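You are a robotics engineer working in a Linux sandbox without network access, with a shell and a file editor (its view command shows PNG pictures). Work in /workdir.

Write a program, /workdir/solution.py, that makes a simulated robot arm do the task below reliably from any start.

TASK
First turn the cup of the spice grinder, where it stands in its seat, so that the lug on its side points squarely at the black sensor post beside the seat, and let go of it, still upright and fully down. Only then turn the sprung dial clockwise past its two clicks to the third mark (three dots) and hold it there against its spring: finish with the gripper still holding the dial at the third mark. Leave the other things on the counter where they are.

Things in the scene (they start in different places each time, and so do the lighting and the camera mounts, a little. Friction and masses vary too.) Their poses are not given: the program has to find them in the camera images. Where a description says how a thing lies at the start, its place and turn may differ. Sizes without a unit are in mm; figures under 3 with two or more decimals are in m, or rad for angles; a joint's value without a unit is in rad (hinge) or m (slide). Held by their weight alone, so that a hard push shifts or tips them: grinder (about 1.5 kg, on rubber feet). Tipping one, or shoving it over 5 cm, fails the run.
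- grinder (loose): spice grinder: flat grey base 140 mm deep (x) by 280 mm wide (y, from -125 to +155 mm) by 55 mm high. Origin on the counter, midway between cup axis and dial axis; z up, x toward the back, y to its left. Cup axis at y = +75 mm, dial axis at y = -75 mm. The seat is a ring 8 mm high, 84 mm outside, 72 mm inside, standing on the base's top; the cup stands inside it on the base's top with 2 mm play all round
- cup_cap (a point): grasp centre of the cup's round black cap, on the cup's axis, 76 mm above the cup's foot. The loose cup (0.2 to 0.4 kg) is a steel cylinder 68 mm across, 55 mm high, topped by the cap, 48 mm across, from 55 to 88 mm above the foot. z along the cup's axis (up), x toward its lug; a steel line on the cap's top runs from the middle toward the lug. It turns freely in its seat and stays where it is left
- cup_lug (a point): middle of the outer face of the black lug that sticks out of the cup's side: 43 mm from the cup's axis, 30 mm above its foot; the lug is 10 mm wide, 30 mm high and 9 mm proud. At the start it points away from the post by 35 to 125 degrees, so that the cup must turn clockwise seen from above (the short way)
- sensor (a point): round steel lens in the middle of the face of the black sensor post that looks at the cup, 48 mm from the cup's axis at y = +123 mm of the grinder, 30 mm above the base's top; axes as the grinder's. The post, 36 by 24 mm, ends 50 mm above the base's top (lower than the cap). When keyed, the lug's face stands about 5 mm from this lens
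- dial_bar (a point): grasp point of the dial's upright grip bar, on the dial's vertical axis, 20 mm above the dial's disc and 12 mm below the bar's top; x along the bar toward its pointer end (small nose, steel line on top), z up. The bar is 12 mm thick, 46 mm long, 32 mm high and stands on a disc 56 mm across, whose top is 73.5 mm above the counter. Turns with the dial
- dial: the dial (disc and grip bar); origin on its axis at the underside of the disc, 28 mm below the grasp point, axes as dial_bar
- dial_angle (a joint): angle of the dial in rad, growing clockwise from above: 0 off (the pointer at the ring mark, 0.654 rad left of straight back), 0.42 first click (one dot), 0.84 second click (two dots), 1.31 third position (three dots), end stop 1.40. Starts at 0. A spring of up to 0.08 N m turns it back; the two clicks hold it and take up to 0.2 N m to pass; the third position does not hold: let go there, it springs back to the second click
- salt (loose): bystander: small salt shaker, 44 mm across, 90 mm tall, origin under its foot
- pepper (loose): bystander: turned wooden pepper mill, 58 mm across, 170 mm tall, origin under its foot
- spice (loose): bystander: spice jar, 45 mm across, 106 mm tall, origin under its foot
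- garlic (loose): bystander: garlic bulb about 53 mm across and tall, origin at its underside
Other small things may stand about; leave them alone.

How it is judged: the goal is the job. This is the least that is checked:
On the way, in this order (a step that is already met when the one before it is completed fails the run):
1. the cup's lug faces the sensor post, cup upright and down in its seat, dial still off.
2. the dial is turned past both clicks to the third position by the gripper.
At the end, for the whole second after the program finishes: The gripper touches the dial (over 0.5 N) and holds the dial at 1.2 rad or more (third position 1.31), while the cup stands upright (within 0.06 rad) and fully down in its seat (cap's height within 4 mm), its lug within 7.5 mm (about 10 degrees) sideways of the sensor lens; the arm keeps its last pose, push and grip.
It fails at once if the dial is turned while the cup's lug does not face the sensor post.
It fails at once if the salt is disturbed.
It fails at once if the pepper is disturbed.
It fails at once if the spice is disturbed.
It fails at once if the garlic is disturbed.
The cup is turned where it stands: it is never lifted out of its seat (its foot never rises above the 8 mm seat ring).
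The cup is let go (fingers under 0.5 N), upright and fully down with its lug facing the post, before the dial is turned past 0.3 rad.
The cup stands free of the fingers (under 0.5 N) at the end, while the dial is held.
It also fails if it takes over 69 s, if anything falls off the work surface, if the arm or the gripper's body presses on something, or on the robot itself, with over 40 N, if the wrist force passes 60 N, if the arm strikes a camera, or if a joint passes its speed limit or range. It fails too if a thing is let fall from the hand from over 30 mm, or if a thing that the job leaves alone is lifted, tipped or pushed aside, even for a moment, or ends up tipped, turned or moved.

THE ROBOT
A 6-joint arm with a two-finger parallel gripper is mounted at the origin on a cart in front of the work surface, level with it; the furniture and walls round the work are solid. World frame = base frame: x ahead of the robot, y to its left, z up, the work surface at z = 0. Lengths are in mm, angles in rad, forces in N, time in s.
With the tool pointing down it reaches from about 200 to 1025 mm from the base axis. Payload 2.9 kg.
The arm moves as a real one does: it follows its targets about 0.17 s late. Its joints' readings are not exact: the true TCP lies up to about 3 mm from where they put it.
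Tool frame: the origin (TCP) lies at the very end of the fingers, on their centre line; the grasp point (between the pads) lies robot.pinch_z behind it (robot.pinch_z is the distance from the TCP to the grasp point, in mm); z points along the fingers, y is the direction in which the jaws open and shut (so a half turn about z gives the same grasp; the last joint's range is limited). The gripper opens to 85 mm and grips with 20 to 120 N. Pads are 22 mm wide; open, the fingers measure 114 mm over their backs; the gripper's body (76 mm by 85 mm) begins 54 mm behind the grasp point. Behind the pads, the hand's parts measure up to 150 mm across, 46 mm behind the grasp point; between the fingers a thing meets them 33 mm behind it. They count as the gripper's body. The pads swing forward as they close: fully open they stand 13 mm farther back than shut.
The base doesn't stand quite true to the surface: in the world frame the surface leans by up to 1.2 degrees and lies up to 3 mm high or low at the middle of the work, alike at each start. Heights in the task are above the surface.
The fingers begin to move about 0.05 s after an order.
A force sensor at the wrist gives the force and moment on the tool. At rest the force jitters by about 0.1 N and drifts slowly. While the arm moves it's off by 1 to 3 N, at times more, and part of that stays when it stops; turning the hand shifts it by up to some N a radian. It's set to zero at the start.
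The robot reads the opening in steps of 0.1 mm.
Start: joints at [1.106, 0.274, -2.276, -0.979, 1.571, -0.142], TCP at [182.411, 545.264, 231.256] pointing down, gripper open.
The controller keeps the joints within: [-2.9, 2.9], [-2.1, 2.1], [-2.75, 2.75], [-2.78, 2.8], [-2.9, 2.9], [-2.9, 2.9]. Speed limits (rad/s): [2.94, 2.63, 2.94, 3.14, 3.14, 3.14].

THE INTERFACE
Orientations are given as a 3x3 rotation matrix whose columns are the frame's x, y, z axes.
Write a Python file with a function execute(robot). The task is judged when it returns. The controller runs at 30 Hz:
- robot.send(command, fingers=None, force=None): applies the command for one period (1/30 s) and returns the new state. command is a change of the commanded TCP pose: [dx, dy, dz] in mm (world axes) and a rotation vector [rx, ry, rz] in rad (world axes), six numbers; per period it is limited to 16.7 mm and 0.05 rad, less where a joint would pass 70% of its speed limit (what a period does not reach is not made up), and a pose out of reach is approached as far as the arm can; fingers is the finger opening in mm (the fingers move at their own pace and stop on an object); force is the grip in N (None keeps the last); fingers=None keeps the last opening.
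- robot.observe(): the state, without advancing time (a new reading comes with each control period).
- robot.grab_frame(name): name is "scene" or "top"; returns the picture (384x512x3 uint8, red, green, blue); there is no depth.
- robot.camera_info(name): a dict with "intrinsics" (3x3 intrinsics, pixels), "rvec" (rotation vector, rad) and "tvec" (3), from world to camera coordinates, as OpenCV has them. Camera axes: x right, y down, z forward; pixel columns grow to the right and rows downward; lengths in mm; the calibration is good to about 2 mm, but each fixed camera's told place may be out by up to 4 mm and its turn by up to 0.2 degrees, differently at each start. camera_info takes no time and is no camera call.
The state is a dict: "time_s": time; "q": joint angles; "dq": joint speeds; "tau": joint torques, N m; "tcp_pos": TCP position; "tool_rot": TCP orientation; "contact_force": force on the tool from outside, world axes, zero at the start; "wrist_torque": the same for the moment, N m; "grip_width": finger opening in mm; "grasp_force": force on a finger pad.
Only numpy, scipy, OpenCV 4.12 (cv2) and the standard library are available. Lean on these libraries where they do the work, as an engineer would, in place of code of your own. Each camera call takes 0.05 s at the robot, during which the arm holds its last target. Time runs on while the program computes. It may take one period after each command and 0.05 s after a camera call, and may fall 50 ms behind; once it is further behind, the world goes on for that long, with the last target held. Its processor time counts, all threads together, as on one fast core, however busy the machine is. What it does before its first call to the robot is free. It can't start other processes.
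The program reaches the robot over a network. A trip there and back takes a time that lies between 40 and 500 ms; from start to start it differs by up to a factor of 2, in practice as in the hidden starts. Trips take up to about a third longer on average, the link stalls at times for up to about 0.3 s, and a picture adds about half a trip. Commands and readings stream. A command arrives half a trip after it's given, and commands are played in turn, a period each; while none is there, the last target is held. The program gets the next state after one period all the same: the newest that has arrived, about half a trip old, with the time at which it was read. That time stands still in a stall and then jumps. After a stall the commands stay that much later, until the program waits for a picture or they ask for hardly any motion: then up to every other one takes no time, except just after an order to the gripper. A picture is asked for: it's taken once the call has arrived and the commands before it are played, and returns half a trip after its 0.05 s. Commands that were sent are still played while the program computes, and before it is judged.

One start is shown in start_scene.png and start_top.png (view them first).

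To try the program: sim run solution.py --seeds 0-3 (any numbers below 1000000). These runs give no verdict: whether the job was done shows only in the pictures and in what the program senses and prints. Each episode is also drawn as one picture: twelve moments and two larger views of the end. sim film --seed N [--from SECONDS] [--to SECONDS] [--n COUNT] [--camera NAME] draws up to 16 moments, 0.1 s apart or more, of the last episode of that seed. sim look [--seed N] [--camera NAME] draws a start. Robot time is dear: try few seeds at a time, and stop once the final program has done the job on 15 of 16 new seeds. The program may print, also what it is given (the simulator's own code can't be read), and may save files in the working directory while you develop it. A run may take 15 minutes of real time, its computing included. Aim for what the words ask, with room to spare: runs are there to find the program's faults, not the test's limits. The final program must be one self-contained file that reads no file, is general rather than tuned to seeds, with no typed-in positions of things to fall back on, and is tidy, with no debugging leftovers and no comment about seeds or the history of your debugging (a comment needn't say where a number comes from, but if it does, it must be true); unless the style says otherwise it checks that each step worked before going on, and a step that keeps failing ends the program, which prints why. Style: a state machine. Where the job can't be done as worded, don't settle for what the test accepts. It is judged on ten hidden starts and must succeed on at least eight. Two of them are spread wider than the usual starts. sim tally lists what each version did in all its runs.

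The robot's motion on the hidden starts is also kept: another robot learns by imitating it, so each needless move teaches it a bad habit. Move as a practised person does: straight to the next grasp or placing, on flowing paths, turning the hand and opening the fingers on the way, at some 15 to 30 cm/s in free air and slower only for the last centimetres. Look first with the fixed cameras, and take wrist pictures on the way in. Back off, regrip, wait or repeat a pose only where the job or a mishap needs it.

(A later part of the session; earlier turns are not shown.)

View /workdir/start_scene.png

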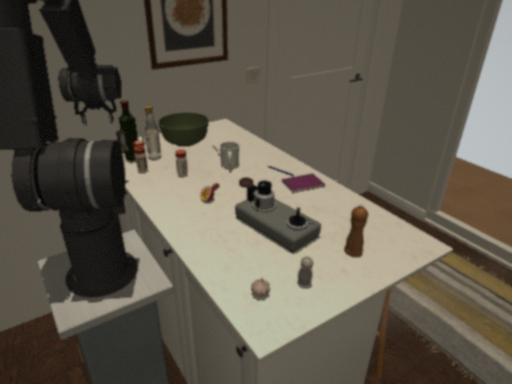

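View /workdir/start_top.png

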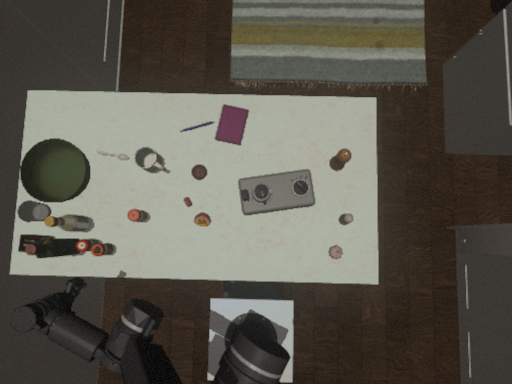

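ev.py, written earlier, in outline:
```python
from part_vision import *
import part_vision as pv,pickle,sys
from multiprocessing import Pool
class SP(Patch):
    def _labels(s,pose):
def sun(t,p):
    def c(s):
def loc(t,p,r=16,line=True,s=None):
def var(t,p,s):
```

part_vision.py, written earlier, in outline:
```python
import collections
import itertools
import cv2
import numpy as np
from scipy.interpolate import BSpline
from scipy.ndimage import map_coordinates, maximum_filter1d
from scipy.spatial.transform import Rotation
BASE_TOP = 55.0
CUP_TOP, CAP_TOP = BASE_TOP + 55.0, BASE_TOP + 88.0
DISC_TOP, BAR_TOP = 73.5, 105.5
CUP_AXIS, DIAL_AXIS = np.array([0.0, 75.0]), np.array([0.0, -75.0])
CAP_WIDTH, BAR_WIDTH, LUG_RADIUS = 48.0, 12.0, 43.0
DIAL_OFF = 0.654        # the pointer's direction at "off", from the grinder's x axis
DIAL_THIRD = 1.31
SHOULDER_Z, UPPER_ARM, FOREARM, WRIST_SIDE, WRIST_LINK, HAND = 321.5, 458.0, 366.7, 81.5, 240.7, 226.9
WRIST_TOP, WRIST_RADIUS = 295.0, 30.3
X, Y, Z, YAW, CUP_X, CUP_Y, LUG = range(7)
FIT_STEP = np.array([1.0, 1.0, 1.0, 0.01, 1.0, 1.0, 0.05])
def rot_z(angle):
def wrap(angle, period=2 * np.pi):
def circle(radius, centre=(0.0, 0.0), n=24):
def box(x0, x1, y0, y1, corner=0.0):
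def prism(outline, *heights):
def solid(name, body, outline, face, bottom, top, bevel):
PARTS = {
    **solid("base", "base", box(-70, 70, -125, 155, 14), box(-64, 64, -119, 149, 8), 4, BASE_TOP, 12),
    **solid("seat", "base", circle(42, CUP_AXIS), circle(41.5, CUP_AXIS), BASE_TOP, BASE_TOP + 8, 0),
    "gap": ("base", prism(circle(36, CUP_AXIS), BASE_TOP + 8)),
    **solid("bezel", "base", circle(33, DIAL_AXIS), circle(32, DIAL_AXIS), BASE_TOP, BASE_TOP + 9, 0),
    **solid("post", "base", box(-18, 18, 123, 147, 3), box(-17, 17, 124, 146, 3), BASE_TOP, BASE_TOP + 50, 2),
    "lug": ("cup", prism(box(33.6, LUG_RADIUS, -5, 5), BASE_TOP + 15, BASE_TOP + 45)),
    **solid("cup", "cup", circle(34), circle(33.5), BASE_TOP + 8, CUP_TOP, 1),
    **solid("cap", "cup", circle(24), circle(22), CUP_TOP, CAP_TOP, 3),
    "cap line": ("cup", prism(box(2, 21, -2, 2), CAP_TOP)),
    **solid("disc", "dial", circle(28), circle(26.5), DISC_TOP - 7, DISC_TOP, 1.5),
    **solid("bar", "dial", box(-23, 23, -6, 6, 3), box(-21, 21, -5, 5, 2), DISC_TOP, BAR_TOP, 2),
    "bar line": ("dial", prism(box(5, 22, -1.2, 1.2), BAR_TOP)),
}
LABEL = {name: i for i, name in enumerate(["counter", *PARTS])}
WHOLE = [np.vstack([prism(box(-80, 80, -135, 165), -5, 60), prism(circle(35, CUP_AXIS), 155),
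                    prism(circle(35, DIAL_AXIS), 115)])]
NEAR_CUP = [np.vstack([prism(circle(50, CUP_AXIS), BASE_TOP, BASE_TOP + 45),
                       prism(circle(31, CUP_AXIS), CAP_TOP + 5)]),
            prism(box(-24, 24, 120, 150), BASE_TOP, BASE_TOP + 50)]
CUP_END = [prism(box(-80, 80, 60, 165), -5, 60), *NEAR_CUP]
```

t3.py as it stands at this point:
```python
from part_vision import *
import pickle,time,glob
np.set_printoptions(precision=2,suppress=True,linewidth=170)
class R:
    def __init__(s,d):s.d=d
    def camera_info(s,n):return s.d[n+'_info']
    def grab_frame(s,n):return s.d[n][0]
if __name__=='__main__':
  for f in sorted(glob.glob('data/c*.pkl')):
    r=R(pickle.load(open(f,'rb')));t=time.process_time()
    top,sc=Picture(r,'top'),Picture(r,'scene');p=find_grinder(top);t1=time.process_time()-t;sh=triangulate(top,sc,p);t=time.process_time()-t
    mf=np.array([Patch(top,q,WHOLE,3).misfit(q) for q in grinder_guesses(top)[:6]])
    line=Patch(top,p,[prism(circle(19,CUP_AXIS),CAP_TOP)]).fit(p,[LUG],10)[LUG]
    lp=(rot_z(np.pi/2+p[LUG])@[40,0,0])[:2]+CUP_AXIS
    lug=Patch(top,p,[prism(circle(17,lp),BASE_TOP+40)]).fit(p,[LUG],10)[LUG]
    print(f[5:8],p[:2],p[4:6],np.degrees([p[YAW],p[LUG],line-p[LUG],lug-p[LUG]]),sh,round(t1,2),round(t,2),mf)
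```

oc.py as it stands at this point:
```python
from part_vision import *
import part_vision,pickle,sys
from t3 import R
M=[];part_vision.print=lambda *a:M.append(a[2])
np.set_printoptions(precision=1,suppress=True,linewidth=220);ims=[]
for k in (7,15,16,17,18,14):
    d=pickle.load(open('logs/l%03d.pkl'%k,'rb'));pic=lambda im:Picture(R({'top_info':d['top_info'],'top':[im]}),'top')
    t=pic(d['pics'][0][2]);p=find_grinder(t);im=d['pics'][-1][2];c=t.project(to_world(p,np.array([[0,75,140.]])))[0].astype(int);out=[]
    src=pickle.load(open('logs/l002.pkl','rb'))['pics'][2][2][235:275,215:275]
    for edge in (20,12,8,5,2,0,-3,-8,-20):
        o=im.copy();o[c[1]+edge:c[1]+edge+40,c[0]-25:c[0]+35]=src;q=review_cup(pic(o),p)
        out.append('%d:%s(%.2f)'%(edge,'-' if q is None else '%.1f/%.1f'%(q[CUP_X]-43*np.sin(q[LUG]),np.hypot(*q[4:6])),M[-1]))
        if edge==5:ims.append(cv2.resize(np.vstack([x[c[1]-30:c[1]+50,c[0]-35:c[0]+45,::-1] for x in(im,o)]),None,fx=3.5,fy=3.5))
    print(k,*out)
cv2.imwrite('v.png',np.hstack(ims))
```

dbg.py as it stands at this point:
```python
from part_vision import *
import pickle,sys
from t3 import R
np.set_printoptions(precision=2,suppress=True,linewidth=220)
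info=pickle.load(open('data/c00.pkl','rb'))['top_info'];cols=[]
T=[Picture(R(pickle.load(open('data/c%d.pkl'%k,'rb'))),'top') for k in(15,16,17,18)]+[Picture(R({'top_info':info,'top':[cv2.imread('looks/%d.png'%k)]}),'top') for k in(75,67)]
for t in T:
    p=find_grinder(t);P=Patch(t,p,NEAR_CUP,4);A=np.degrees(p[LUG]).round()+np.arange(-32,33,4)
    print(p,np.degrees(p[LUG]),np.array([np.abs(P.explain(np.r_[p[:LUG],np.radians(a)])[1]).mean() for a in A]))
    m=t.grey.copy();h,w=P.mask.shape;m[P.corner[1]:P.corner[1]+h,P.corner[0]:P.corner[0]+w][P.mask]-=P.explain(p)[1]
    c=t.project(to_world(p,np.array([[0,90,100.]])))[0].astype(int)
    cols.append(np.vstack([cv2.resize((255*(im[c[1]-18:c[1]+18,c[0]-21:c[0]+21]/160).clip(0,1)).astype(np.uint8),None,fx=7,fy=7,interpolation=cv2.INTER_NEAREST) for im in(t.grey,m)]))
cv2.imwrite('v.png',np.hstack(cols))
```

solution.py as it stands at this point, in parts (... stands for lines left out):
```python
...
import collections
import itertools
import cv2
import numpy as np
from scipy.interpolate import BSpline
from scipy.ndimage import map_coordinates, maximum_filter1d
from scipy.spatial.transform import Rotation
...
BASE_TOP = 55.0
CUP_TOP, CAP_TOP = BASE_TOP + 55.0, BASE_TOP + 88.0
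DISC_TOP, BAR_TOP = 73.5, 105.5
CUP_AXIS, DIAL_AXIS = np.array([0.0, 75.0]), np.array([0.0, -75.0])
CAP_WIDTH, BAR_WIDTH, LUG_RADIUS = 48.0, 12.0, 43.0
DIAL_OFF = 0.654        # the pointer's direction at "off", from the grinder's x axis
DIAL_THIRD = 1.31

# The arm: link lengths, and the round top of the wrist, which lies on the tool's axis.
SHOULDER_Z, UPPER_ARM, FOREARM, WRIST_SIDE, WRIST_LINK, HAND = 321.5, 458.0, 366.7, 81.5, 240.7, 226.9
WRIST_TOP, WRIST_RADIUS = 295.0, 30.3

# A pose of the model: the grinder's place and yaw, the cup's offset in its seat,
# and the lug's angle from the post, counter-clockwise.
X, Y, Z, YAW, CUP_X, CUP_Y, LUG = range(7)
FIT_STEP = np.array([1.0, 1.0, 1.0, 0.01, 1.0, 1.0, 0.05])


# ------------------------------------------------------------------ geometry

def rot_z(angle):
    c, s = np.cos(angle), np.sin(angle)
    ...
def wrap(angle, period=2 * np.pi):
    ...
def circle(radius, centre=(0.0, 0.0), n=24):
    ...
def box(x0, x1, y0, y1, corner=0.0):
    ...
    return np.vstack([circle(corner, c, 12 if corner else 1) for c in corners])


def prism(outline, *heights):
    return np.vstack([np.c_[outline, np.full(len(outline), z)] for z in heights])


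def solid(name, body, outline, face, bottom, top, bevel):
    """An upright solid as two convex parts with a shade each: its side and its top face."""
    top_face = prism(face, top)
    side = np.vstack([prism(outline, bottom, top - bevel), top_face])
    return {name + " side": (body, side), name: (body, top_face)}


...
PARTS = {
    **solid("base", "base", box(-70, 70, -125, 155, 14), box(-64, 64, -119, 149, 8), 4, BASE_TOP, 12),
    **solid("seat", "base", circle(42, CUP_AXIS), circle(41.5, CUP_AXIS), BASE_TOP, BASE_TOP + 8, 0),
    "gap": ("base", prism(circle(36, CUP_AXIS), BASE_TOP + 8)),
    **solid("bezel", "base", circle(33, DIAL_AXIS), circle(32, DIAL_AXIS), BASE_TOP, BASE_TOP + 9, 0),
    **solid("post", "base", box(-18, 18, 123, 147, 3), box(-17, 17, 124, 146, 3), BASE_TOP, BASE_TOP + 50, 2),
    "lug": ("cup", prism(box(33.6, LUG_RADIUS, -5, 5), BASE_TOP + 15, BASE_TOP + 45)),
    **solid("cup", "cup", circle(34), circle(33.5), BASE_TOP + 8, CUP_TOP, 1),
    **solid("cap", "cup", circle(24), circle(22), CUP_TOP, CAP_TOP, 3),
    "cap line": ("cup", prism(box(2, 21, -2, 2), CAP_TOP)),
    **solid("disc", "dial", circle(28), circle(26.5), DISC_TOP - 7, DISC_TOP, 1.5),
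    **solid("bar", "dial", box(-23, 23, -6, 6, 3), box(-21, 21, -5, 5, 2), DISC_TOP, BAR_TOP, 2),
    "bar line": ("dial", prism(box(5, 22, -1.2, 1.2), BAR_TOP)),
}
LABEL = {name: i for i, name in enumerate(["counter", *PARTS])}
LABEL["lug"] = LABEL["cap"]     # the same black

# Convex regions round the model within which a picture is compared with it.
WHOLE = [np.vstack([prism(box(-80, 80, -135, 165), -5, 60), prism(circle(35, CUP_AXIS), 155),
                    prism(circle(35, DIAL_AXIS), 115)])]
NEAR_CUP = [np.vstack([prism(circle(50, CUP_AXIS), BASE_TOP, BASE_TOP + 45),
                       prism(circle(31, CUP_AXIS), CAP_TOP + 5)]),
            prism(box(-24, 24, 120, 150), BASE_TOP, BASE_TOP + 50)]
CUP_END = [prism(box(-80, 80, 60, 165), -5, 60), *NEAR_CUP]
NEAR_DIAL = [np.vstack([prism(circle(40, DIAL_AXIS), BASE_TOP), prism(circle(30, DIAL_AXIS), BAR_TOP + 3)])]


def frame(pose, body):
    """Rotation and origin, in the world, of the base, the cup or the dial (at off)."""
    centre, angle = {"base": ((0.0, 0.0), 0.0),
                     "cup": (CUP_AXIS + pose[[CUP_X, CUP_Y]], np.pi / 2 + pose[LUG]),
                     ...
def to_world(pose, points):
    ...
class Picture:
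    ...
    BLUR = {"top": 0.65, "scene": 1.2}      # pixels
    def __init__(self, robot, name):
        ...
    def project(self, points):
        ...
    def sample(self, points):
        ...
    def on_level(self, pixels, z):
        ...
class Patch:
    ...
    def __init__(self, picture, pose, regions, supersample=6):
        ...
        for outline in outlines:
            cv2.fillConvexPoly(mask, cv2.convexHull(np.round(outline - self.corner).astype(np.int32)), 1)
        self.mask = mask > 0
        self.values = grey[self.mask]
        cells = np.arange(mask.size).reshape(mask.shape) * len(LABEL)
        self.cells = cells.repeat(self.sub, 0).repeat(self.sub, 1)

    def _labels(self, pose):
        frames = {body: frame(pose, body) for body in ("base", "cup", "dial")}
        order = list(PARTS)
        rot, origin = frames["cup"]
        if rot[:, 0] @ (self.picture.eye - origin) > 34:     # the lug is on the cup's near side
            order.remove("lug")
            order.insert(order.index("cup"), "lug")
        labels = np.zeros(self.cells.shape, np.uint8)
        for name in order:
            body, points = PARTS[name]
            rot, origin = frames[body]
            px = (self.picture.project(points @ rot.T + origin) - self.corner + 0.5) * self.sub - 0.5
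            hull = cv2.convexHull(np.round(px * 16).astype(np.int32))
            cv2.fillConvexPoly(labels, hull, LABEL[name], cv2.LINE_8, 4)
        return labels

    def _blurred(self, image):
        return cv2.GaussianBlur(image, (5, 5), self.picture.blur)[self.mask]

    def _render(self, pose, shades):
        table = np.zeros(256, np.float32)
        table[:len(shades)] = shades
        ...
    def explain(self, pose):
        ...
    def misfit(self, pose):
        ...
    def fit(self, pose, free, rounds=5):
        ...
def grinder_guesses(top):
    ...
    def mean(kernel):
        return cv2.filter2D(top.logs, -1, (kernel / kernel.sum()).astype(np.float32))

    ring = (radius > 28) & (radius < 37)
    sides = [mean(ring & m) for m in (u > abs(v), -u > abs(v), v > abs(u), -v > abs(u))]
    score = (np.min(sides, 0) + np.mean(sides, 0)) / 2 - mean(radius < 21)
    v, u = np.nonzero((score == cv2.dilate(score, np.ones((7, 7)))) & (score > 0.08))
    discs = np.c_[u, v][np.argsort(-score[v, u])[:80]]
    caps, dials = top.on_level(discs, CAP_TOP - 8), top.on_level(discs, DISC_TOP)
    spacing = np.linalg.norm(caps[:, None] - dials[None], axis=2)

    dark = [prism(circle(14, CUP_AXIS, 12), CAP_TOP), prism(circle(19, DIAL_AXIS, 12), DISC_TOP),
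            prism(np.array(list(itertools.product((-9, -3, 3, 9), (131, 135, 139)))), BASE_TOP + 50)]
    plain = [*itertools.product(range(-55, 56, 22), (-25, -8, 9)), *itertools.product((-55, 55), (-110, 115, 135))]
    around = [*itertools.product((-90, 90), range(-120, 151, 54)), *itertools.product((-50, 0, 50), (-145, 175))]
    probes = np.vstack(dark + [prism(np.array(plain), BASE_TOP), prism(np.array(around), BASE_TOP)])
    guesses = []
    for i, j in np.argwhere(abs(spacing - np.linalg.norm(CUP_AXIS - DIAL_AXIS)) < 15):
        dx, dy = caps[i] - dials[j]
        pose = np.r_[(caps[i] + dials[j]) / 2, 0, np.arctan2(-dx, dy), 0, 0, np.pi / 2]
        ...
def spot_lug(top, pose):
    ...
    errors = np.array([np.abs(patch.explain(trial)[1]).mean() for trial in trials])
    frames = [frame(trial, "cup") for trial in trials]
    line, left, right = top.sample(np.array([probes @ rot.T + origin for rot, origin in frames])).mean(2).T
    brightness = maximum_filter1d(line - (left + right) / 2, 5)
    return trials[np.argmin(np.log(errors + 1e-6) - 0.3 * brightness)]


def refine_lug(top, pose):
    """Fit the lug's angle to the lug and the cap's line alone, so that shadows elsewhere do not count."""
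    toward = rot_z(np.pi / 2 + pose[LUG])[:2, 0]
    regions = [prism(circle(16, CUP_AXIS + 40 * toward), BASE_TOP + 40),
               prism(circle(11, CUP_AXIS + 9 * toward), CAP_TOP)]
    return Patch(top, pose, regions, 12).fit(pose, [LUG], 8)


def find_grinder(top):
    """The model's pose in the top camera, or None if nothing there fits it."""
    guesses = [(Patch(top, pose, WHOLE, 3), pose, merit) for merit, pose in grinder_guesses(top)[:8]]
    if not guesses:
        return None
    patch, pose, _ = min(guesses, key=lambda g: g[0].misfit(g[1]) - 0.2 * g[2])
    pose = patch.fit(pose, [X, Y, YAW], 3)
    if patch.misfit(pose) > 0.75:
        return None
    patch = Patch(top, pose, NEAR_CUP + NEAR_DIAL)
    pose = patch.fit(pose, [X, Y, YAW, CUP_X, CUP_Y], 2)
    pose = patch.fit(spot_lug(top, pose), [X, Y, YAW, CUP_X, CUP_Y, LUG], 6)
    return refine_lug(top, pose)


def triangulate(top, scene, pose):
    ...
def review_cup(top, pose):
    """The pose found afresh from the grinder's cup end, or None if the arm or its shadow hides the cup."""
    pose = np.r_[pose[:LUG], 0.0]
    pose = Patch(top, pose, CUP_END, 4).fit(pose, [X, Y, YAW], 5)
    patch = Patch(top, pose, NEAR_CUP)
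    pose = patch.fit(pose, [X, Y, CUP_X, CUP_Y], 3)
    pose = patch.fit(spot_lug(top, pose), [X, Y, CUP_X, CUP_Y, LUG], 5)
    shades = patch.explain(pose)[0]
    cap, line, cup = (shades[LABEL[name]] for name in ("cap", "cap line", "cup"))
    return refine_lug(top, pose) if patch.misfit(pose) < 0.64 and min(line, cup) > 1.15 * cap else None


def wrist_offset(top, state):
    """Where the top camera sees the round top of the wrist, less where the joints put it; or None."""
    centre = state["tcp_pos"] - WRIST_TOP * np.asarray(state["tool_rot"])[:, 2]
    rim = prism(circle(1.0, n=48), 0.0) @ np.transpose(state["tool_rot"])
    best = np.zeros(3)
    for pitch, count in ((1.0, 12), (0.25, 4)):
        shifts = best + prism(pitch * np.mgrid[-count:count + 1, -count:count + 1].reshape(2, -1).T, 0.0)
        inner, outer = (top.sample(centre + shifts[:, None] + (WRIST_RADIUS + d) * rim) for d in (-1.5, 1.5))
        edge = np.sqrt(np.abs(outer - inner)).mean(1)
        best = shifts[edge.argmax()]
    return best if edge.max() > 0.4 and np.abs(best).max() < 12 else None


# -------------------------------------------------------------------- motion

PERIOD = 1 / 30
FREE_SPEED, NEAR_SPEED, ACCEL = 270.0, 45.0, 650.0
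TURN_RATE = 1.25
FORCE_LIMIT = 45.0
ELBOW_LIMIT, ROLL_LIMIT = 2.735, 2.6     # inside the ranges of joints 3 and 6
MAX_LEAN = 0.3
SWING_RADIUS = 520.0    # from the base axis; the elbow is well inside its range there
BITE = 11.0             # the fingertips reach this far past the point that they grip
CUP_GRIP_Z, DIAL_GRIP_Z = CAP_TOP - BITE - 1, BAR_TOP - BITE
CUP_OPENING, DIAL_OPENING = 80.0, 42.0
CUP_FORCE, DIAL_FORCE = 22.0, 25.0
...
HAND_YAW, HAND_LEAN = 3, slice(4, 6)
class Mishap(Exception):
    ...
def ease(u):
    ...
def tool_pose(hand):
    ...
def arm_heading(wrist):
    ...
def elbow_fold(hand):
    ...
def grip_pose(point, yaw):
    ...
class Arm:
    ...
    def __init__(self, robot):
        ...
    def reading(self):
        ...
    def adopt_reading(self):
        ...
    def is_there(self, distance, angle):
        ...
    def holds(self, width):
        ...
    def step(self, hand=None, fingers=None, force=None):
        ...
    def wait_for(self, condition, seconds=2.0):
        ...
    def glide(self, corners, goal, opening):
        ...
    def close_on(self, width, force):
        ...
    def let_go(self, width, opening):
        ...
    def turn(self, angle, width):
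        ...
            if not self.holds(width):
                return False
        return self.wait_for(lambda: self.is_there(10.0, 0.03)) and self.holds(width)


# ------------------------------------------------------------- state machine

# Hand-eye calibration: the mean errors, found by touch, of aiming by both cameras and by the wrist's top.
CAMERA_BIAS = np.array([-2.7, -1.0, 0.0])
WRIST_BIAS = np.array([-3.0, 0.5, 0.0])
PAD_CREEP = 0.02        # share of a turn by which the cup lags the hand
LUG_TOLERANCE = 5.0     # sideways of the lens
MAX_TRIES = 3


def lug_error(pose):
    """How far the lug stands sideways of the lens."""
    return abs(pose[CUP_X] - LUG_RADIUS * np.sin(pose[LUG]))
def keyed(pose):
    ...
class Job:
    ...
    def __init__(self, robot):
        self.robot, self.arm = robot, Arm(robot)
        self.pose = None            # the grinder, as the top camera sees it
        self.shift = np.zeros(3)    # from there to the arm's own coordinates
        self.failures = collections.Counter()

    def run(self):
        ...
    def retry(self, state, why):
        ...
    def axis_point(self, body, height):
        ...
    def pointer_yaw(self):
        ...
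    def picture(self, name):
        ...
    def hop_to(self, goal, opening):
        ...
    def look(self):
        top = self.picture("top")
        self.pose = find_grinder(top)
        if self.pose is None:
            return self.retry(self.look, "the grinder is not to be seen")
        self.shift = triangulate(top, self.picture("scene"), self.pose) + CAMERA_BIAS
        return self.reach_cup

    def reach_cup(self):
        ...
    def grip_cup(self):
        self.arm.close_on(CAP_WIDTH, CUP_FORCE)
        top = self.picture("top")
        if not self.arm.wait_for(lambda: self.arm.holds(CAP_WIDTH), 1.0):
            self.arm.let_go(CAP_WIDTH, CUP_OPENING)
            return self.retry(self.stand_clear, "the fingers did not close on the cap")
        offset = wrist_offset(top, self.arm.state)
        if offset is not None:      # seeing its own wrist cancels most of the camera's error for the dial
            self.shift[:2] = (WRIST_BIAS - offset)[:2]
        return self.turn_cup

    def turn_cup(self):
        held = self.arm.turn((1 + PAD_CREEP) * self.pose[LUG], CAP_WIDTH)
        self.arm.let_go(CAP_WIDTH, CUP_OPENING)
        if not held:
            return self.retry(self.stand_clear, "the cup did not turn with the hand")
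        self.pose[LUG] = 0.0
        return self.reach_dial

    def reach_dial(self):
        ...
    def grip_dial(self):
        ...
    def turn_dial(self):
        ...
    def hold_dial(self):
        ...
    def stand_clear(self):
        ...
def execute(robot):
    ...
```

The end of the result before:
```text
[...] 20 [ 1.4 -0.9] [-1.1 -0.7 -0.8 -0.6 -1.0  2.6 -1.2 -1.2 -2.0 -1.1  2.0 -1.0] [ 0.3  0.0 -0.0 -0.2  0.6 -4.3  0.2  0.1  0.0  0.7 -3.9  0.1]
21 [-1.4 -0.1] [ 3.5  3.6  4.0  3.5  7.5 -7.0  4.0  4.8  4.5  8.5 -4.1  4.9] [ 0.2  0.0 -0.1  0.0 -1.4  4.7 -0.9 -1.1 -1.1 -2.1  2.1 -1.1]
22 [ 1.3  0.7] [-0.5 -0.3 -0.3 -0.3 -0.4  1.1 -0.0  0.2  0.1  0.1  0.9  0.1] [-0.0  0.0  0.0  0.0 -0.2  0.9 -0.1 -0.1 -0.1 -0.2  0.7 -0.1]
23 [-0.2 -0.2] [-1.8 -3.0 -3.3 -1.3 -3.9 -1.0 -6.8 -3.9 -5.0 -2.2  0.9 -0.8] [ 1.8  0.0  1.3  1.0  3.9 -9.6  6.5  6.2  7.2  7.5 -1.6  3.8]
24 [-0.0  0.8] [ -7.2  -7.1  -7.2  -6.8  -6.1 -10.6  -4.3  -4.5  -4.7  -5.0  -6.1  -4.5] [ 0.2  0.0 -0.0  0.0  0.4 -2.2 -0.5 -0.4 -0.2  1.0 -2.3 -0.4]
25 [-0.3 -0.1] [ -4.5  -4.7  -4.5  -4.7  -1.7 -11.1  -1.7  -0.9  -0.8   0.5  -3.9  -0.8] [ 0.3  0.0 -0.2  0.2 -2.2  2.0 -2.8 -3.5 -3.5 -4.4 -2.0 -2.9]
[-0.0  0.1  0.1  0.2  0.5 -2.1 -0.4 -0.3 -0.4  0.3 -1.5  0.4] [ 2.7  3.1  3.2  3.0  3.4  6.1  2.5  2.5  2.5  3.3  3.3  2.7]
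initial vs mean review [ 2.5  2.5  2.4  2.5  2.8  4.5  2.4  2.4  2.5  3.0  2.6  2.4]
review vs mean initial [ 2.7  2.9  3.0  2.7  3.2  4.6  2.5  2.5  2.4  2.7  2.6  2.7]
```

```bash
cd /workdir; cat > ev2.py <<'E'
from ev import *
cols=[]
for k,t,p,T,sc in D:
    if k not in(23,24,25,14):continue
    s=sun(t,p)
    for u,q in[(t,p)]+([T[0][1:]] if k<25 and k>14 else []):
        P=SP(u,q,NEAR_CUP);P.sun=s;q=P.fit(q,[X,Y,CUP_X,CUP_Y,LUG],10);print(k,s*10,q[4:6],np.degrees(q[LUG]))
        m=u.grey.copy();h,w=P.mask.shape;m[P.corner[1]:P.corner[1]+h,P.corner[0]:P.corner[0]+w][P.mask]-=P.explain(q)[1]
        c=t.project(to_world(p,np.array([[0,90,100.]])))[0].astype(int)
        cols.append(np.vstack([cv2.resize((255*(im[c[1]-18:c[1]+22,c[0]-21:c[0]+21]/170).clip(0,1)).astype(np.uint8),None,fx=7,fy=7,interpolation=cv2.INTER_NEAREST) for im in(u.grey,m)]))
cv2.imwrite('v.png',np.hstack(cols))
E
python3 ev2.py
```

View /workdir/v.png

```text
14 [-7.1 -6.8] [-0.0  1.3] 47.017421205383144
23 [-2.3 -1.8] [-1.0 -1.6] 86.01710328802581
23 [-2.3 -1.8] [-2.3  0.3] -2.0548450493898085
24 [-0.3  8.3] [-0.2  1.5] 73.26519477133655
24 [-0.3  8.3] [ 0.7  1.1] -5.617944868290445
25 [-3.4 -1.5] [ 0.2 -1.0] 124.750195949823
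```

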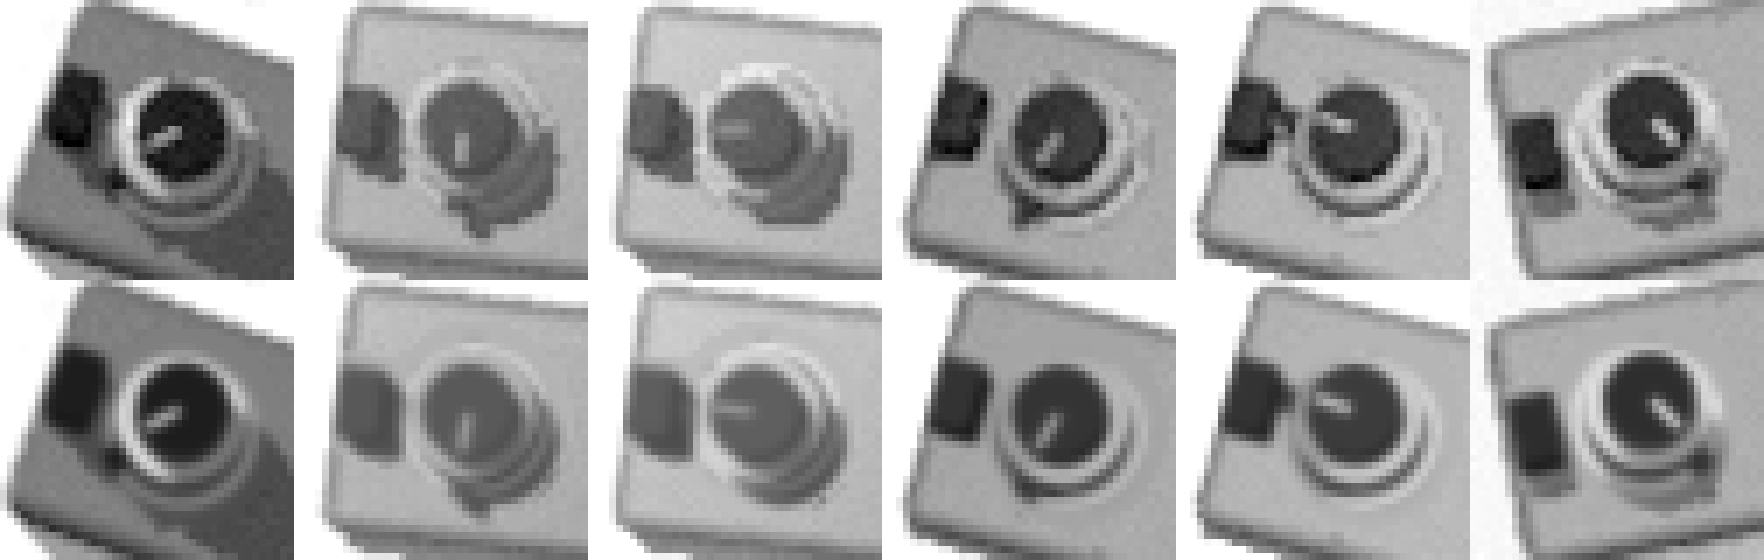

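```bash
cd /workdir; python3 - <<'E'
s=open('solution.py').read()
def rep(a,b):
    global s
    assert a in s,a
    s=s.replace(a,b)
rep('''# A pose of the model: the grinder's place and yaw, the cup's offset in its seat,
# and the lug's angle from the post, counter-clockwise.
X, Y, Z, YAW, CUP_X, CUP_Y, LUG = range(7)
FIT_STEP = np.array([1.0, 1.0, 1.0, 0.01, 1.0, 1.0, 0.05])''','''# A pose of the model: the grinder's place and yaw, the cup's offset in its seat, how far
# shadows fall per unit of height, and the lug's angle from the post, counter-clockwise.
X, Y, Z, YAW, CUP_X, CUP_Y, SHADOW_X, SHADOW_Y, LUG = range(9)
FIT_STEP = np.array([1.0, 1.0, 1.0, 0.01, 1.0, 1.0, 0.04, 0.04, 0.05])''')
rep('''LABEL = {name: i for i, name in enumerate(["counter", *PARTS])}
''','''# Cast shadows: the level that they fall on, the parts that cast them and the parts that they darken.
SHADOWS = [(BASE_TOP + 4, ("post side", "lug", "cup side", "cap side"), ("base", "seat side", "seat", "gap")),
           (CUP_TOP, ("cap side",), ("cup",))]
SHADED = [name + " in shadow" for _, _, darkened in SHADOWS for name in darkened]
LABEL = {name: i for i, name in enumerate(["counter", *PARTS, *SHADED])}
''')
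rep('''NEAR_DIAL =''','''ROUND_CUP = [prism(box(-62, 62, 5, 148), BASE_TOP), *NEAR_CUP]
NEAR_DIAL =''')
a=s.index('    def _labels');b=s.index('    def _blurred')
s=s[:a]+'''    def _paint(self, image, points, value):
        pixels = (self.picture.project(points) - self.corner + 0.5) * self.sub - 0.5
        cv2.fillConvexPoly(image, cv2.convexHull(np.round(pixels * 16).astype(np.int32)), value, cv2.LINE_8, 4)

    def _labels(self, pose):
        frames = {body: frame(pose, body) for body in ("base", "cup", "dial")}
        placed = {name: points @ frames[body][0].T + frames[body][1] for name, (body, points) in PARTS.items()}
        order = list(PARTS)
        rot, origin = frames["cup"]
        if rot[:, 0] @ (self.picture.eye - origin) > 34:     # the lug is on the cup's near side
            order.remove("lug")
            order.insert(order.index("cup"), "lug")
        labels = np.zeros(self.cells.shape, np.uint8)
        for name in order:
            self._paint(labels, placed[name], LABEL[name])

        light = np.array([pose[SHADOW_X], pose[SHADOW_Y], -1.0])
        for level, casters, darkened in SHADOWS:
            shadow, table = np.zeros_like(labels), np.arange(256, dtype=np.uint8)
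            for name in casters:
                self._paint(shadow, placed[name] + (placed[name][:, 2:] - level).clip(0) * light, 1)
            for name in darkened:
                table[LABEL[name]] = LABEL[name + " in shadow"]
            cv2.copyTo(cv2.LUT(labels, table), shadow, labels)
        return labels

'''+s[b:]
rep('np.arctan2(-dx, dy), 0, 0, np.pi / 2]','np.arctan2(-dx, dy), 0, 0, 0, 0, np.pi / 2]')
a=s.index('def refine_lug');b=s.index('def find_grinder')
s=s[:a]+'''def spot_shadows(top, pose):
    """The pose with the shadows of the cup and the post falling as they do in the picture."""
    patch = Patch(top, pose, ROUND_CUP, 2)

    def cost(trial):
        shades, residual = patch.explain(trial)
        return np.abs(residual).mean() * (1.3 if shades[LABEL["base in shadow"]] > shades[LABEL["base"]] else 1.0)

    for pitch, count in ((0.3, 4), (0.15, 1), (0.07, 1)):
        trials = np.tile(pose, ((2 * count + 1) ** 2, 1))
        trials[:, [SHADOW_X, SHADOW_Y]] += grid(pitch, count)
        pose = min(trials, key=cost)
    return pose


'''+s[b:]
rep('def solid(','''def grid(pitch, count):
    return pitch * np.mgrid[-count:count + 1, -count:count + 1].reshape(2, -1).T


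def solid(''')
rep('prism(pitch * np.mgrid[-count:count + 1, -count:count + 1].reshape(2, -1).T, 0.0)','prism(grid(pitch, count), 0.0)')
rep('''    pose = patch.fit(pose, [X, Y, YAW, CUP_X, CUP_Y], 2)
    pose = patch.fit(spot_lug(top, pose), [X, Y, YAW, CUP_X, CUP_Y, LUG], 6)
    return refine_lug(top, pose)''','''    pose = patch.fit(spot_shadows(top, pose), [X, Y, YAW, CUP_X, CUP_Y], 2)
    return patch.fit(spot_lug(top, pose), [X, Y, YAW, CUP_X, CUP_Y, SHADOW_X, SHADOW_Y, LUG], 6)''')
rep('return refine_lug(top, pose) if','return pose if')
rep('PAD_CREEP = 0.02        # share of a turn by which the cup lags the hand\n','')
rep('(1 + PAD_CREEP) * ','')
open('solution.py','w').write(s)
open('part_vision.py','w').write(s[:s.index('# -------------------------------------------------------------------- motion')])
E
cat > ev3.py <<'E'
from part_vision import *
import pickle,time,glob
from t3 import R
from multiprocessing import Pool
np.set_printoptions(precision=1,suppress=True,linewidth=230,floatmode='fixed',sign=' ')
D=pickle.load(open('ev.pkl','rb'))
def one(e):
    k,t,p0,T,sc=e;t0=time.process_time();p=find_grinder(t);sh=triangulate(t,sc,p);t0=time.process_time()-t0
    Q=[(a,u,review_cup(u,p)) for a,u,q in T]
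    print(k,np.degrees(p[[YAW,LUG]]),p[:2]-p0[:2],sh,'%.2f'%t0,[None if q is None else '%.1f s%.1f m%.2f'%(np.degrees(q[LUG]+q[YAW]+a-p[LUG]-p[YAW]),q[CUP_X]-43*np.sin(q[LUG]+a-p[LUG]),Patch(u,q,NEAR_CUP).misfit(q)) for a,u,q in Q])
info=pickle.load(open('data/c00.pkl','rb'))['top_info']
def lk(f):
    p=find_grinder(Picture(R({'top_info':info,'top':[cv2.imread(f)]}),'top'));return '%s %4.0f %4.0f %3.0f %3.0f |'%(f[6:8],p[0],p[1],*np.degrees(p[[YAW,LUG]]))
if __name__=='__main__':
    P=Pool(4);P.map(one,D);o=P.map(lk,sorted(glob.glob('looks/*')))
    for i in range(0,60,4):print(*o[i:i+4])
E
OMP_NUM_THREADS=1 python3 ev3.py; sed -i 's/^M=.*/M=[0]/' oc.py; python3 oc.py
```

```text
20  606  -95   1 124 | 21  527  -46 -19  47 | 22  565  -47   4 108 | 23  594   97 -18  55 |
24  512   65  -1  45 | 25  446 -101  -8 107 | 26  465  -55   7  54 | 27  451  -33  -9  54 |
28  536   -1 -19 121 | 29  405  -33 -11  72 | 30  466  -95   2  48 | 31  625  -30  -3  56 |
32  444  -12  -8  95 | 33  579   67 -11  87 | 34  505  -51   6 118 | 35  553  -94  16 115 |
36  428   -8  -5 114 | 37  620  -77   6  42 | 38  475 -110   4  82 | 39  466  -37  -8  58 |
40  533   14 -20  65 | 41  488  134  12  91 | 42  590   44   4 106 | 43  469 -124  13  61 |
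44  547 -109  18  67 | 45  436   71  12  87 | 46  488  -37   4 105 | 47  621   77 -15 115 |
48  607  -90   8  84 | 49  444 -103   2 124 | 50  555  111  16  85 | 51  559   -7 -14 102 |
52  565  -39 -21  37 | 53  478  132  15  99 | 54  438 -103   2  46 | 55  526  142 -10 122 |
56  628   -2   9  68 | 57  592 -131  -8 101 | 58  489   54 -13  50 | 59  451   22  -5 122 |
60  504  -84  18 123 | 61  435   76   8 120 | 62  581  113 -10 115 | 63  562   86  -2  63 |
64  501   80  -9  93 | 65  558  -74 -11  40 | 66  569   83   4  76 | 67  524 -130 -10  67 |
68  527  146   2  83 | 69  617   18   9  76 | 70  544   99  16  36 | 71  621   -2   4  55 |
72  544 -149 -17  41 | 73  497   81  18  50 | 74  532  -95   6 101 | 75  418 -148   6 120 |
76  630   16   7 124 | 77  461    3  -8  44 | 78  469  167  12  66 | 79  580   29 -21  71 |
6 [-17.0  51.5] [ 0.1  0.1] [ 0.3 -0.0  0.2] 0.97 ['-0.6 s-0.3 m0.20', '0.1 s-0.8 m0.20']
7 [-16.4  41.4] [-0.5  0.5] [-2.5  1.6  0.2] 0.91 ['0.6 s-0.4 m0.20', '1.0 s-0.0 m0.20', '-0.3 s0.7 m0.21']
10 [-10.8 109.4] [-0.0 -0.0] [-1.2  0.3 -0.8] 0.92 ['-4.5 s1.5 m0.22', '-3.2 s1.1 m0.21']
11 [ 11.2  70.5] [-0.2  0.3] [ 1.2 -0.3  0.7] 0.96 ['-3.5 s3.8 m0.23', '-0.9 s2.2 m0.22']
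18 [-15.4  40.2] [-0.2  0.2] [-2.3  2.0  0.4] 0.83 ['-0.6 s0.1 m0.48', '-0.1 s-1.2 m0.49']
20 [ 11.2  70.5] [-0.2  0.3] [ 1.2 -0.3  0.7] 0.99 ['-2.2 s2.4 m0.23', '-2.4 s2.5 m0.23']
8 [-16.4  41.4] [-0.5  0.5] [-2.5  1.6  0.2] 1.01 ['1.4 s-0.8 m0.19', '-1.1 s1.1 m0.21', '-0.8 s1.2 m0.20']
9 [-4.8 65.2] [ 0.4 -0.1] [-0.1  1.1  1.4] 1.23 ['-2.0 s1.6 m0.20', '-1.3 s1.0 m0.20']
16 [   7.7  117.3] [ 0.2  0.2] [ 2.3 -0.3  1.4] 1.11 ['3.6 s-0.9 m0.29', '3.4 s-0.8 m0.29']
17 [ -3.8 112.8] [ 0.3 -0.2] [ 2.5  0.3  2.7] 0.99 ['1.0 s-2.1 m0.24', '0.1 s-0.7 m0.25']
25 [   9.3  124.3] [-0.1  0.6] [-0.4 -0.1 -0.5] 1.06 ['-1.0 s1.8 m0.22', '-0.6 s1.6 m0.22']
0 [-19.6 101.2] [-0.5  0.3] [-0.1  0.3  0.4] 1.11 ['5.1 s-3.0 m0.26', '2.4 s-1.4 m0.27']
1 [  10.5  118.0] [ 0.4  0.1] [-2.7  2.2  0.6] 1.15 ['0.1 s1.2 m0.20', '1.6 s-0.3 m0.22']
14 [-18.9  47.2] [ 0.1  0.2] [ 0.2 -0.7 -0.8] 1.06 ['-0.4 s-0.3 m0.22', '-1.1 s0.1 m0.22']
15 [-9.2 70.5] [-0.0  0.0] [ 3.5 -1.6  0.5] 1.00 ['-3.5 s3.2 m0.48', '-2.8 s2.2 m0.50']
23 [-8.1 86.6] [ 0.5  0.4] [-1.8  0.4 -1.1] 0.93 ['-5.6 s3.4 m0.22', '-6.1 s3.8 m0.22']
24 [-14.8  75.1] [ 0.0  0.0] [ 1.0 -1.3 -1.0] 1.27 ['-8.2 s6.2 m0.27', '-7.2 s5.5 m0.27', '-6.4 s5.2 m0.27']
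4 [  3.4  51.3] [ 0.0 -0.0] [-1.4  1.1  0.2] 1.07 ['1.4 s-0.6 m0.23', '0.7 s-0.4 m0.24']
5 [-8.8 41.6] [-0.0 -0.1] [-0.1  0.0 -0.0] 1.19 ['-1.6 s0.3 m0.24', '-2.0 s0.7 m0.23']
12 [  10.5  118.0] [ 0.4  0.1] [-2.7  2.2  0.6] 1.04 ['-0.2 s1.2 m0.19', '0.5 s0.2 m0.19']
13 [-14.2 110.9] [ 0.2  0.1] [ 1.1  0.3  1.6] 0.94 ['2.3 s-2.2 m0.23', '2.4 s-2.1 m0.24']
21 [   7.7  117.3] [ 0.2  0.2] [ 2.3 -0.3  1.4] 0.97 ['3.8 s-2.5 m0.29', '4.6 s-3.0 m0.29']
22 [-9.2 70.5] [-0.0  0.0] [ 3.5 -1.6  0.5] 1.14 ['-0.8 s0.3 m0.20', '-0.8 s0.2 m0.20']
7 20:1.5/2.0(0.00) 12:0.8/2.2(0.00) 8:-(0.00) 5:-(0.00) 2:13.0/6.3(0.00) 0:-(0.00) -3:-(0.00) -8:-(0.00) -20:-(0.00)
15 20:3.0/0.9(0.00) 12:3.3/0.9(0.00) 8:5.9/1.0(0.00) 5:-(0.00) 2:-(0.00) 0:-(0.00) -3:-(0.00) -8:-(0.00) -20:-(0.00)
16 20:-0.0/1.8(0.00) 12:0.9/1.6(0.00) 8:3.6/1.8(0.00) 5:-4.1/1.4(0.00) 2:-(0.00) 0:4.5/7.1(0.00) -3:-(0.00) -8:-(0.00) -20:-(0.00)
17 20:-3.5/1.4(0.00) 12:-3.1/1.6(0.00) 8:-2.8/0.7(0.00) 5:-(0.00) 2:-(0.00) 0:-(0.00) -3:-(0.00) -8:-(0.00) -20:-(0.00)
18 20:-0.4/1.6(0.00) 12:-(0.00) 8:-(0.00) 5:-(0.00) 2:-(0.00) 0:-(0.00) -3:-(0.00) -8:-(0.00) -20:-(0.00)
14 20:-2.8/1.3(0.00) 12:-2.4/1.7(0.00) 8:-1.6/2.3(0.00) 5:-0.8/0.7(0.00) 2:1.1/3.6(0.00) 0:-(0.00) -3:-(0.00) -8:-(0.00) -20:-(0.00)
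```

```bash
cd /workdir; cat > ev4.py <<'E'
from part_vision import *
import pickle
from multiprocessing import Pool
np.set_printoptions(precision=1,suppress=True,linewidth=230,floatmode='fixed',sign=' ')
D=pickle.load(open('ev.pkl','rb'))
def one(e):
    k,t,p0,T,sc=e;p=find_grinder(t)
    Q=[(a,review_cup(u,p)) for a,u,q in T];tr=np.mean([q[LUG]+q[YAW]+a-p[YAW] for a,q in Q if q is not None] or [np.nan])
    o=Patch(sc,p,WHOLE,3).fit(p,[X,Y],4);o=Patch(sc,o,NEAR_CUP+NEAR_DIAL).fit(o,[X,Y],4)
    o2=Patch(sc,o,[np.vstack([prism(circle(38,CUP_AXIS),BASE_TOP+50),prism(circle(28,CUP_AXIS),CAP_TOP+3)])]).fit(o,[X,Y],5)
    to=rot_z(np.pi/2+p[LUG])[:2,0];r=[Patch(sc,x,[prism(circle(14,CUP_AXIS+39*to),BASE_TOP+22,BASE_TOP+38)],12).fit(x,[LUG],8)[LUG] for x in(o,o2)]
    rot,org=frame(p,'cup');v=sc.eye-org;face=np.degrees(wrap(np.arctan2(v[1],v[0])-np.arctan2(rot[1,0],rot[0,0])))
    c=sc.project(org[None]+[0,0,100])[0].astype(int)
    return (np.degrees(p[LUG]),k,face,*np.degrees([tr-p[LUG],r[0]-p[LUG],r[1]-p[LUG]]))
if __name__=='__main__':
    print('top, run, off-axis to scene cam, review-top, scene-top (2 ways)');print(np.array(sorted(Pool(4).map(one,D))))
E
OMP_NUM_THREADS=1 python3 ev4.py; sim film --seed 104 --camera top --from 0 --to 0.1 --n 1
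```

```text
top, run, off-axis to scene cam, review-top, scene-top (2 ways)
[[ 40.2  18.0 114.5  -0.4   7.0  11.7]
 [ 41.4   7.0 126.0   0.5  -2.3  -3.5]
 [ 41.4   8.0 126.0  -0.2  -2.3  -3.5]
 [ 41.6   5.0 112.1  -1.8  -9.0 -10.4]
 [ 47.2  14.0 112.5  -0.7  -3.5  -2.4]
 [ 51.3   4.0  90.2   1.1  -0.3  -6.4]
 [ 51.5   6.0 109.2  -0.2  -4.1  -8.0]
 [ 65.2   9.0  86.3  -1.6  -2.4  -3.7]
 [ 70.5  11.0  66.1  -2.2   5.3   9.5]
 [ 70.5  20.0  66.1  -2.3   5.3   9.5]
 [ 70.5  15.0  89.5  -3.2   1.6   4.0]
 [ 70.5  22.0  89.5  -0.8   1.6   4.0]
 [ 75.1  24.0  84.4  -7.2  -1.1  -1.4]
 [ 86.6  23.0  69.3  -5.8   0.3   4.8]
 [101.2   0.0  62.3   3.7  -1.7  -0.8]
 [109.4  10.0  48.1  -3.8   4.1   4.5]
 [110.9  13.0  49.5   2.3  -0.6   0.2]
 [112.8  17.0  41.5   0.6  -0.1   1.2]
 [117.3  16.0  21.6   3.5   1.0   3.2]
 [117.3  21.0  21.6   4.2   1.0   3.2]
 [118.0   1.0  14.0   0.9   0.1   0.6]
 [118.0  12.0  14.0   0.1   0.1   0.5]
 [124.3  25.0   8.9  -0.8   0.5   1.0]]
picture: /workdir/pics/part_1_104.png
```

```bash
cd /workdir; cat > ev5.py <<'E'
from part_vision import *
import pickle
from t3 import R
np.set_printoptions(precision=1,suppress=True,linewidth=230,floatmode='fixed',sign=' ')
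def wo(top,state):
    centre = state["tcp_pos"] - WRIST_TOP * np.asarray(state["tool_rot"])[:, 2]
    rim = prism(circle(1.0, n=48), 0.0) @ np.transpose(state["tool_rot"]);sh=prism(grid(.5,26),0)
    i,o=(top.sample(centre + sh[:, None] + (WRIST_RADIUS + d) * rim) for d in (-1.5, 1.5));e=np.sqrt(abs(o-i)).mean(1);return sh[e.argmax(),:2],e.max()
rows=[];ims=[]
for k in [4,5,6,7,9,10,11,12,13,14,16,17,18,22,23,24,25]:
    d=pickle.load(open('logs/l%03d.pkl'%k,'rb'));L=d['log'];pic=lambda n,im:Picture(R({n+'_info':d[n+'_info'],n:[im]}),n)
    t=pic('top',d['pics'][0][2]);p=find_grinder(t);tri=triangulate(t,pic('scene',d['pics'][1][2]),p)
    a,ea=wo(t,d['s0']);n,i,im=d['pics'][2];b,eb=wo(pic('top',im),L[i+2][2]);rows.append(np.r_[a,tri[:2],b]);print(k,a,'%.2f'%ea,tri[:2],b,'%.2f'%eb)
    c=t.project(d['s0']['tcp_pos'][None]+[0,0,295])[0];ims.append(cv2.resize(cv2.getRectSubPix(t.grey,(44,44),tuple(c))*3,None,fx=4,fy=4))
r=np.array(rows);print('raw',r[:,4:].std(0),'tri',(r[:,4:]+r[:,2:4]).mean(0),(r[:,4:]+r[:,2:4]).std(0),'start',(r[:,4:]-r[:,:2]).mean(0),(r[:,4:]-r[:,:2]).std(0))
np.set_printoptions(precision=2)
for j in(0,1):
    A=np.c_[r[:,j],r[:,2+j],np.ones(len(r))];x=np.linalg.lstsq(A,r[:,4+j],rcond=None)[0];print(x,(A@x-r[:,4+j]).std())
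cv2.imwrite('v.png',np.vstack([np.hstack(ims[:8]),np.hstack(ims[8:16])]))
E
python3 ev5.py
```

View /workdir/v.png

```text
4 [ 3.0 -4.0] 0.42 [-1.4  1.1] [ 1.5 -2.0] 0.52
5 [ 2.5 -3.5] 0.47 [-0.1  0.0] [-1.5  1.0] 0.54
6 [ 1.0 -2.5] 0.50 [ 0.3 -0.0] [-4.5  1.5] 0.53
7 [ 3.5  0.0] 0.56 [-2.5  1.6] [ 3.5  1.5] 0.56
9 [ 0.0 -4.5] 0.45 [-0.1  1.1] [ 2.5  0.0] 0.41
10 [ 0.0 -4.5] 0.43 [-1.2  0.3] [ 0.0  0.5] 0.64
11 [ 0.5 -2.5] 0.50 [ 1.2 -0.3] [ 0.0 -1.0] 0.59
12 [ 6.5 -2.0] 0.43 [-2.7  2.2] [ 5.0  3.0] 0.57
13 [ 0.5 -0.5] 0.50 [ 1.1  0.3] [ 1.0  2.0] 0.48
14 [-5.5 -4.0] 0.40 [ 0.2 -0.7] [-6.0  0.5] 0.61
16 [-0.5 -5.0] 0.44 [ 2.3 -0.3] [ 0.0  0.0] 0.53
17 [-4.0 -6.0] 0.43 [ 2.5  0.3] [-2.5 -1.5] 0.40
18 [ 2.0 -2.0] 0.51 [-2.3  2.0] [ 3.0  0.5] 0.49
22 [ 0.0 -2.0] 0.44 [ 3.5 -1.6] [-1.5  2.5] 0.54
23 [ 4.5  2.5] 0.40 [-1.8  0.4] [ 6.0  2.5] 0.41
24 [-2.5 -3.5] 0.50 [ 1.0 -1.3] [-4.5  1.0] 0.59
25 [ 2.5 -7.0] 0.43 [-0.4 -0.1] [ 0.5 -1.0] 0.56
raw [ 3.2  1.4] tri [ 0.1  0.9] [ 2.6  1.8] start [-0.7  3.6] [ 2.0  1.6]
[ 0.79 -0.27 -0.51] 1.9130852575591908
[ 0.46 -0.18  2.08] 0.9874575699751443
[ WARN:0@21.704] global loadsave.cpp:1063 imwrite_ Unsupported depth image for selected encoder is fallbacked to CV_8U.
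```

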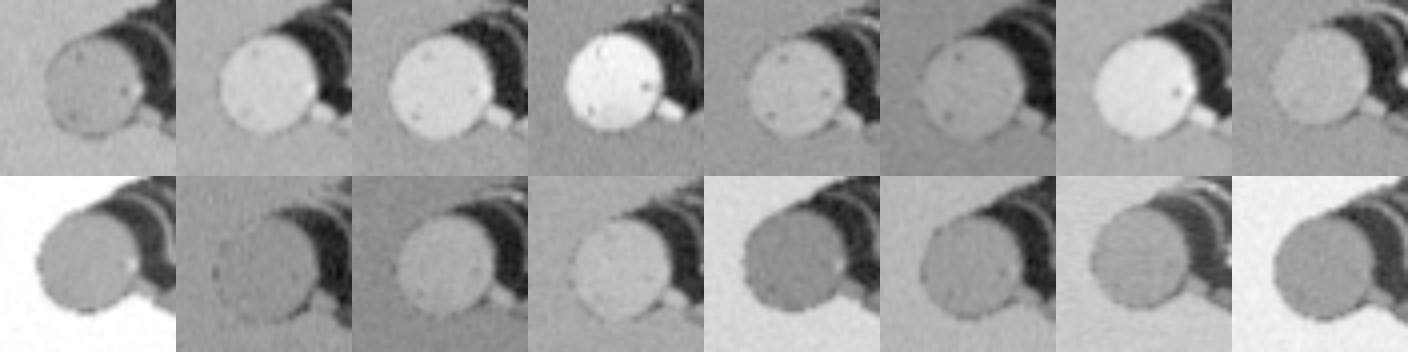

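```bash
cd /workdir; python3 - <<'E'
s=open('solution.py').read()
def rep(a,b):
    global s
    assert a in s,a
    s=s.replace(a,b)
rep('''# Hand-eye calibration: the mean errors, found by touch, of aiming by both cameras and by the wrist's top.
CAMERA_BIAS = np.array([-2.7, -1.0, 0.0])
WRIST_BIAS = np.array([-3.0, 0.5, 0.0])
''','''# Hand-eye calibration: the mean corrections to an aim taken by both cameras together,
# by the wrist as seen in the start pose, and by the wrist as seen over the cup.
CAMERA_BIAS = np.array([-3.0, -0.5, 0.0])
START_WRIST_BIAS = np.array([-2.3, -3.1])
CUP_WRIST_BIAS = np.array([-3.0, 0.5])
''')
rep('''        self.shift = np.zeros(3)    #''','''        self.shift = None           #''')
rep('''        self.shift = triangulate(top, self.picture("scene"), self.pose) + CAMERA_BIAS
''','''        if self.shift is None:
            self.shift = triangulate(top, self.picture("scene"), self.pose) + CAMERA_BIAS
            offset = wrist_offset(top, self.arm.state)
            if offset is not None:
                self.shift[:2] = 0.4 * self.shift[:2] + 0.6 * (START_WRIST_BIAS - offset)
''')
rep('(WRIST_BIAS - offset)[:2]','CUP_WRIST_BIAS - offset')
rep('return best if edge.max() > 0.4 and','return best[:2] if edge.max() > 0.38 and')
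rep('patch.misfit(pose) < 0.64','patch.misfit(pose) < 0.56')
open('solution.py','w').write(s)
E
sim run solution.py --seeds 200-207 | grep -v 'printed\|drawn'
```

```text
seed 200: ran (12.24 s, 0.39 s of it while the program computed)
  peaks (forces smoothed over 0.04 s; joint_speed as a share of its limit): {'wrist_N': 19.4, 'joint_speed': 0.39}
    The cup is keyed: its lug is seen 0.7 mm sideways of the lens.
    Done: holding the dial at 1.30 rad.
seed 201: ran (13.0 s, 0.51 s of it while the program computed)
  peaks (forces smoothed over 0.04 s; joint_speed as a share of its limit): {'wrist_N': 20.53, 'joint_speed': 0.39}
    The cup is keyed: its lug is seen 1.3 mm sideways of the lens.
    Done: holding the dial at 1.30 rad.
seed 202: ran (13.79 s, 0.75 s of it while the program computed)
  peaks (forces smoothed over 0.04 s; joint_speed as a share of its limit): {'wrist_N': 15.04, 'joint_speed': 0.55}
    The cup is keyed: its lug is seen 1.3 mm sideways of the lens.
    Done: holding the dial at 1.30 rad.
seed 203: ran (13.89 s, 0.42 s of it while the program computed)
  peaks (forces smoothed over 0.04 s; joint_speed as a share of its limit): {'wrist_N': 17.39, 'joint_speed': 0.38}
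    The cup is keyed: its lug is seen 1.6 mm sideways of the lens.
    Done: holding the dial at 1.30 rad.
seed 204: ran (12.17 s, 0.38 s of it while the program computed)
  peaks (forces smoothed over 0.04 s; joint_speed as a share of its limit): {'wrist_N': 18.69, 'joint_speed': 0.38}
    The cup is keyed: its lug is seen 0.5 mm sideways of the lens.
    Done: holding the dial at 1.30 rad.
seed 205: ran (13.0 s, 0.53 s of it while the program computed)
  peaks (forces smoothed over 0.04 s; joint_speed as a share of its limit): {'wrist_N': 13.37, 'joint_speed': 0.38}
    The cup is keyed: its lug is seen 0.3 mm sideways of the lens.
    Done: holding the dial at 1.30 rad.
seed 206: ran (14.42 s, 0.58 s of it while the program computed)
  peaks (forces smoothed over 0.04 s; joint_speed as a share of its limit): {'wrist_N': 11.29, 'joint_speed': 0.44}
    The cup cannot be made out past the arm; going by the turn measured at the hand.
    Done: holding the dial at 1.30 rad.
seed 207: ran (12.71 s, 0.51 s of it while the program computed)
  peaks (forces smoothed over 0.04 s; joint_speed as a share of its limit): {'wrist_N': 10.99, 'joint_speed': 0.38}
    The cup cannot be made out past the arm; going by the turn measured at the hand.
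    Done: holding the dial at 1.30 rad.
8 run
```

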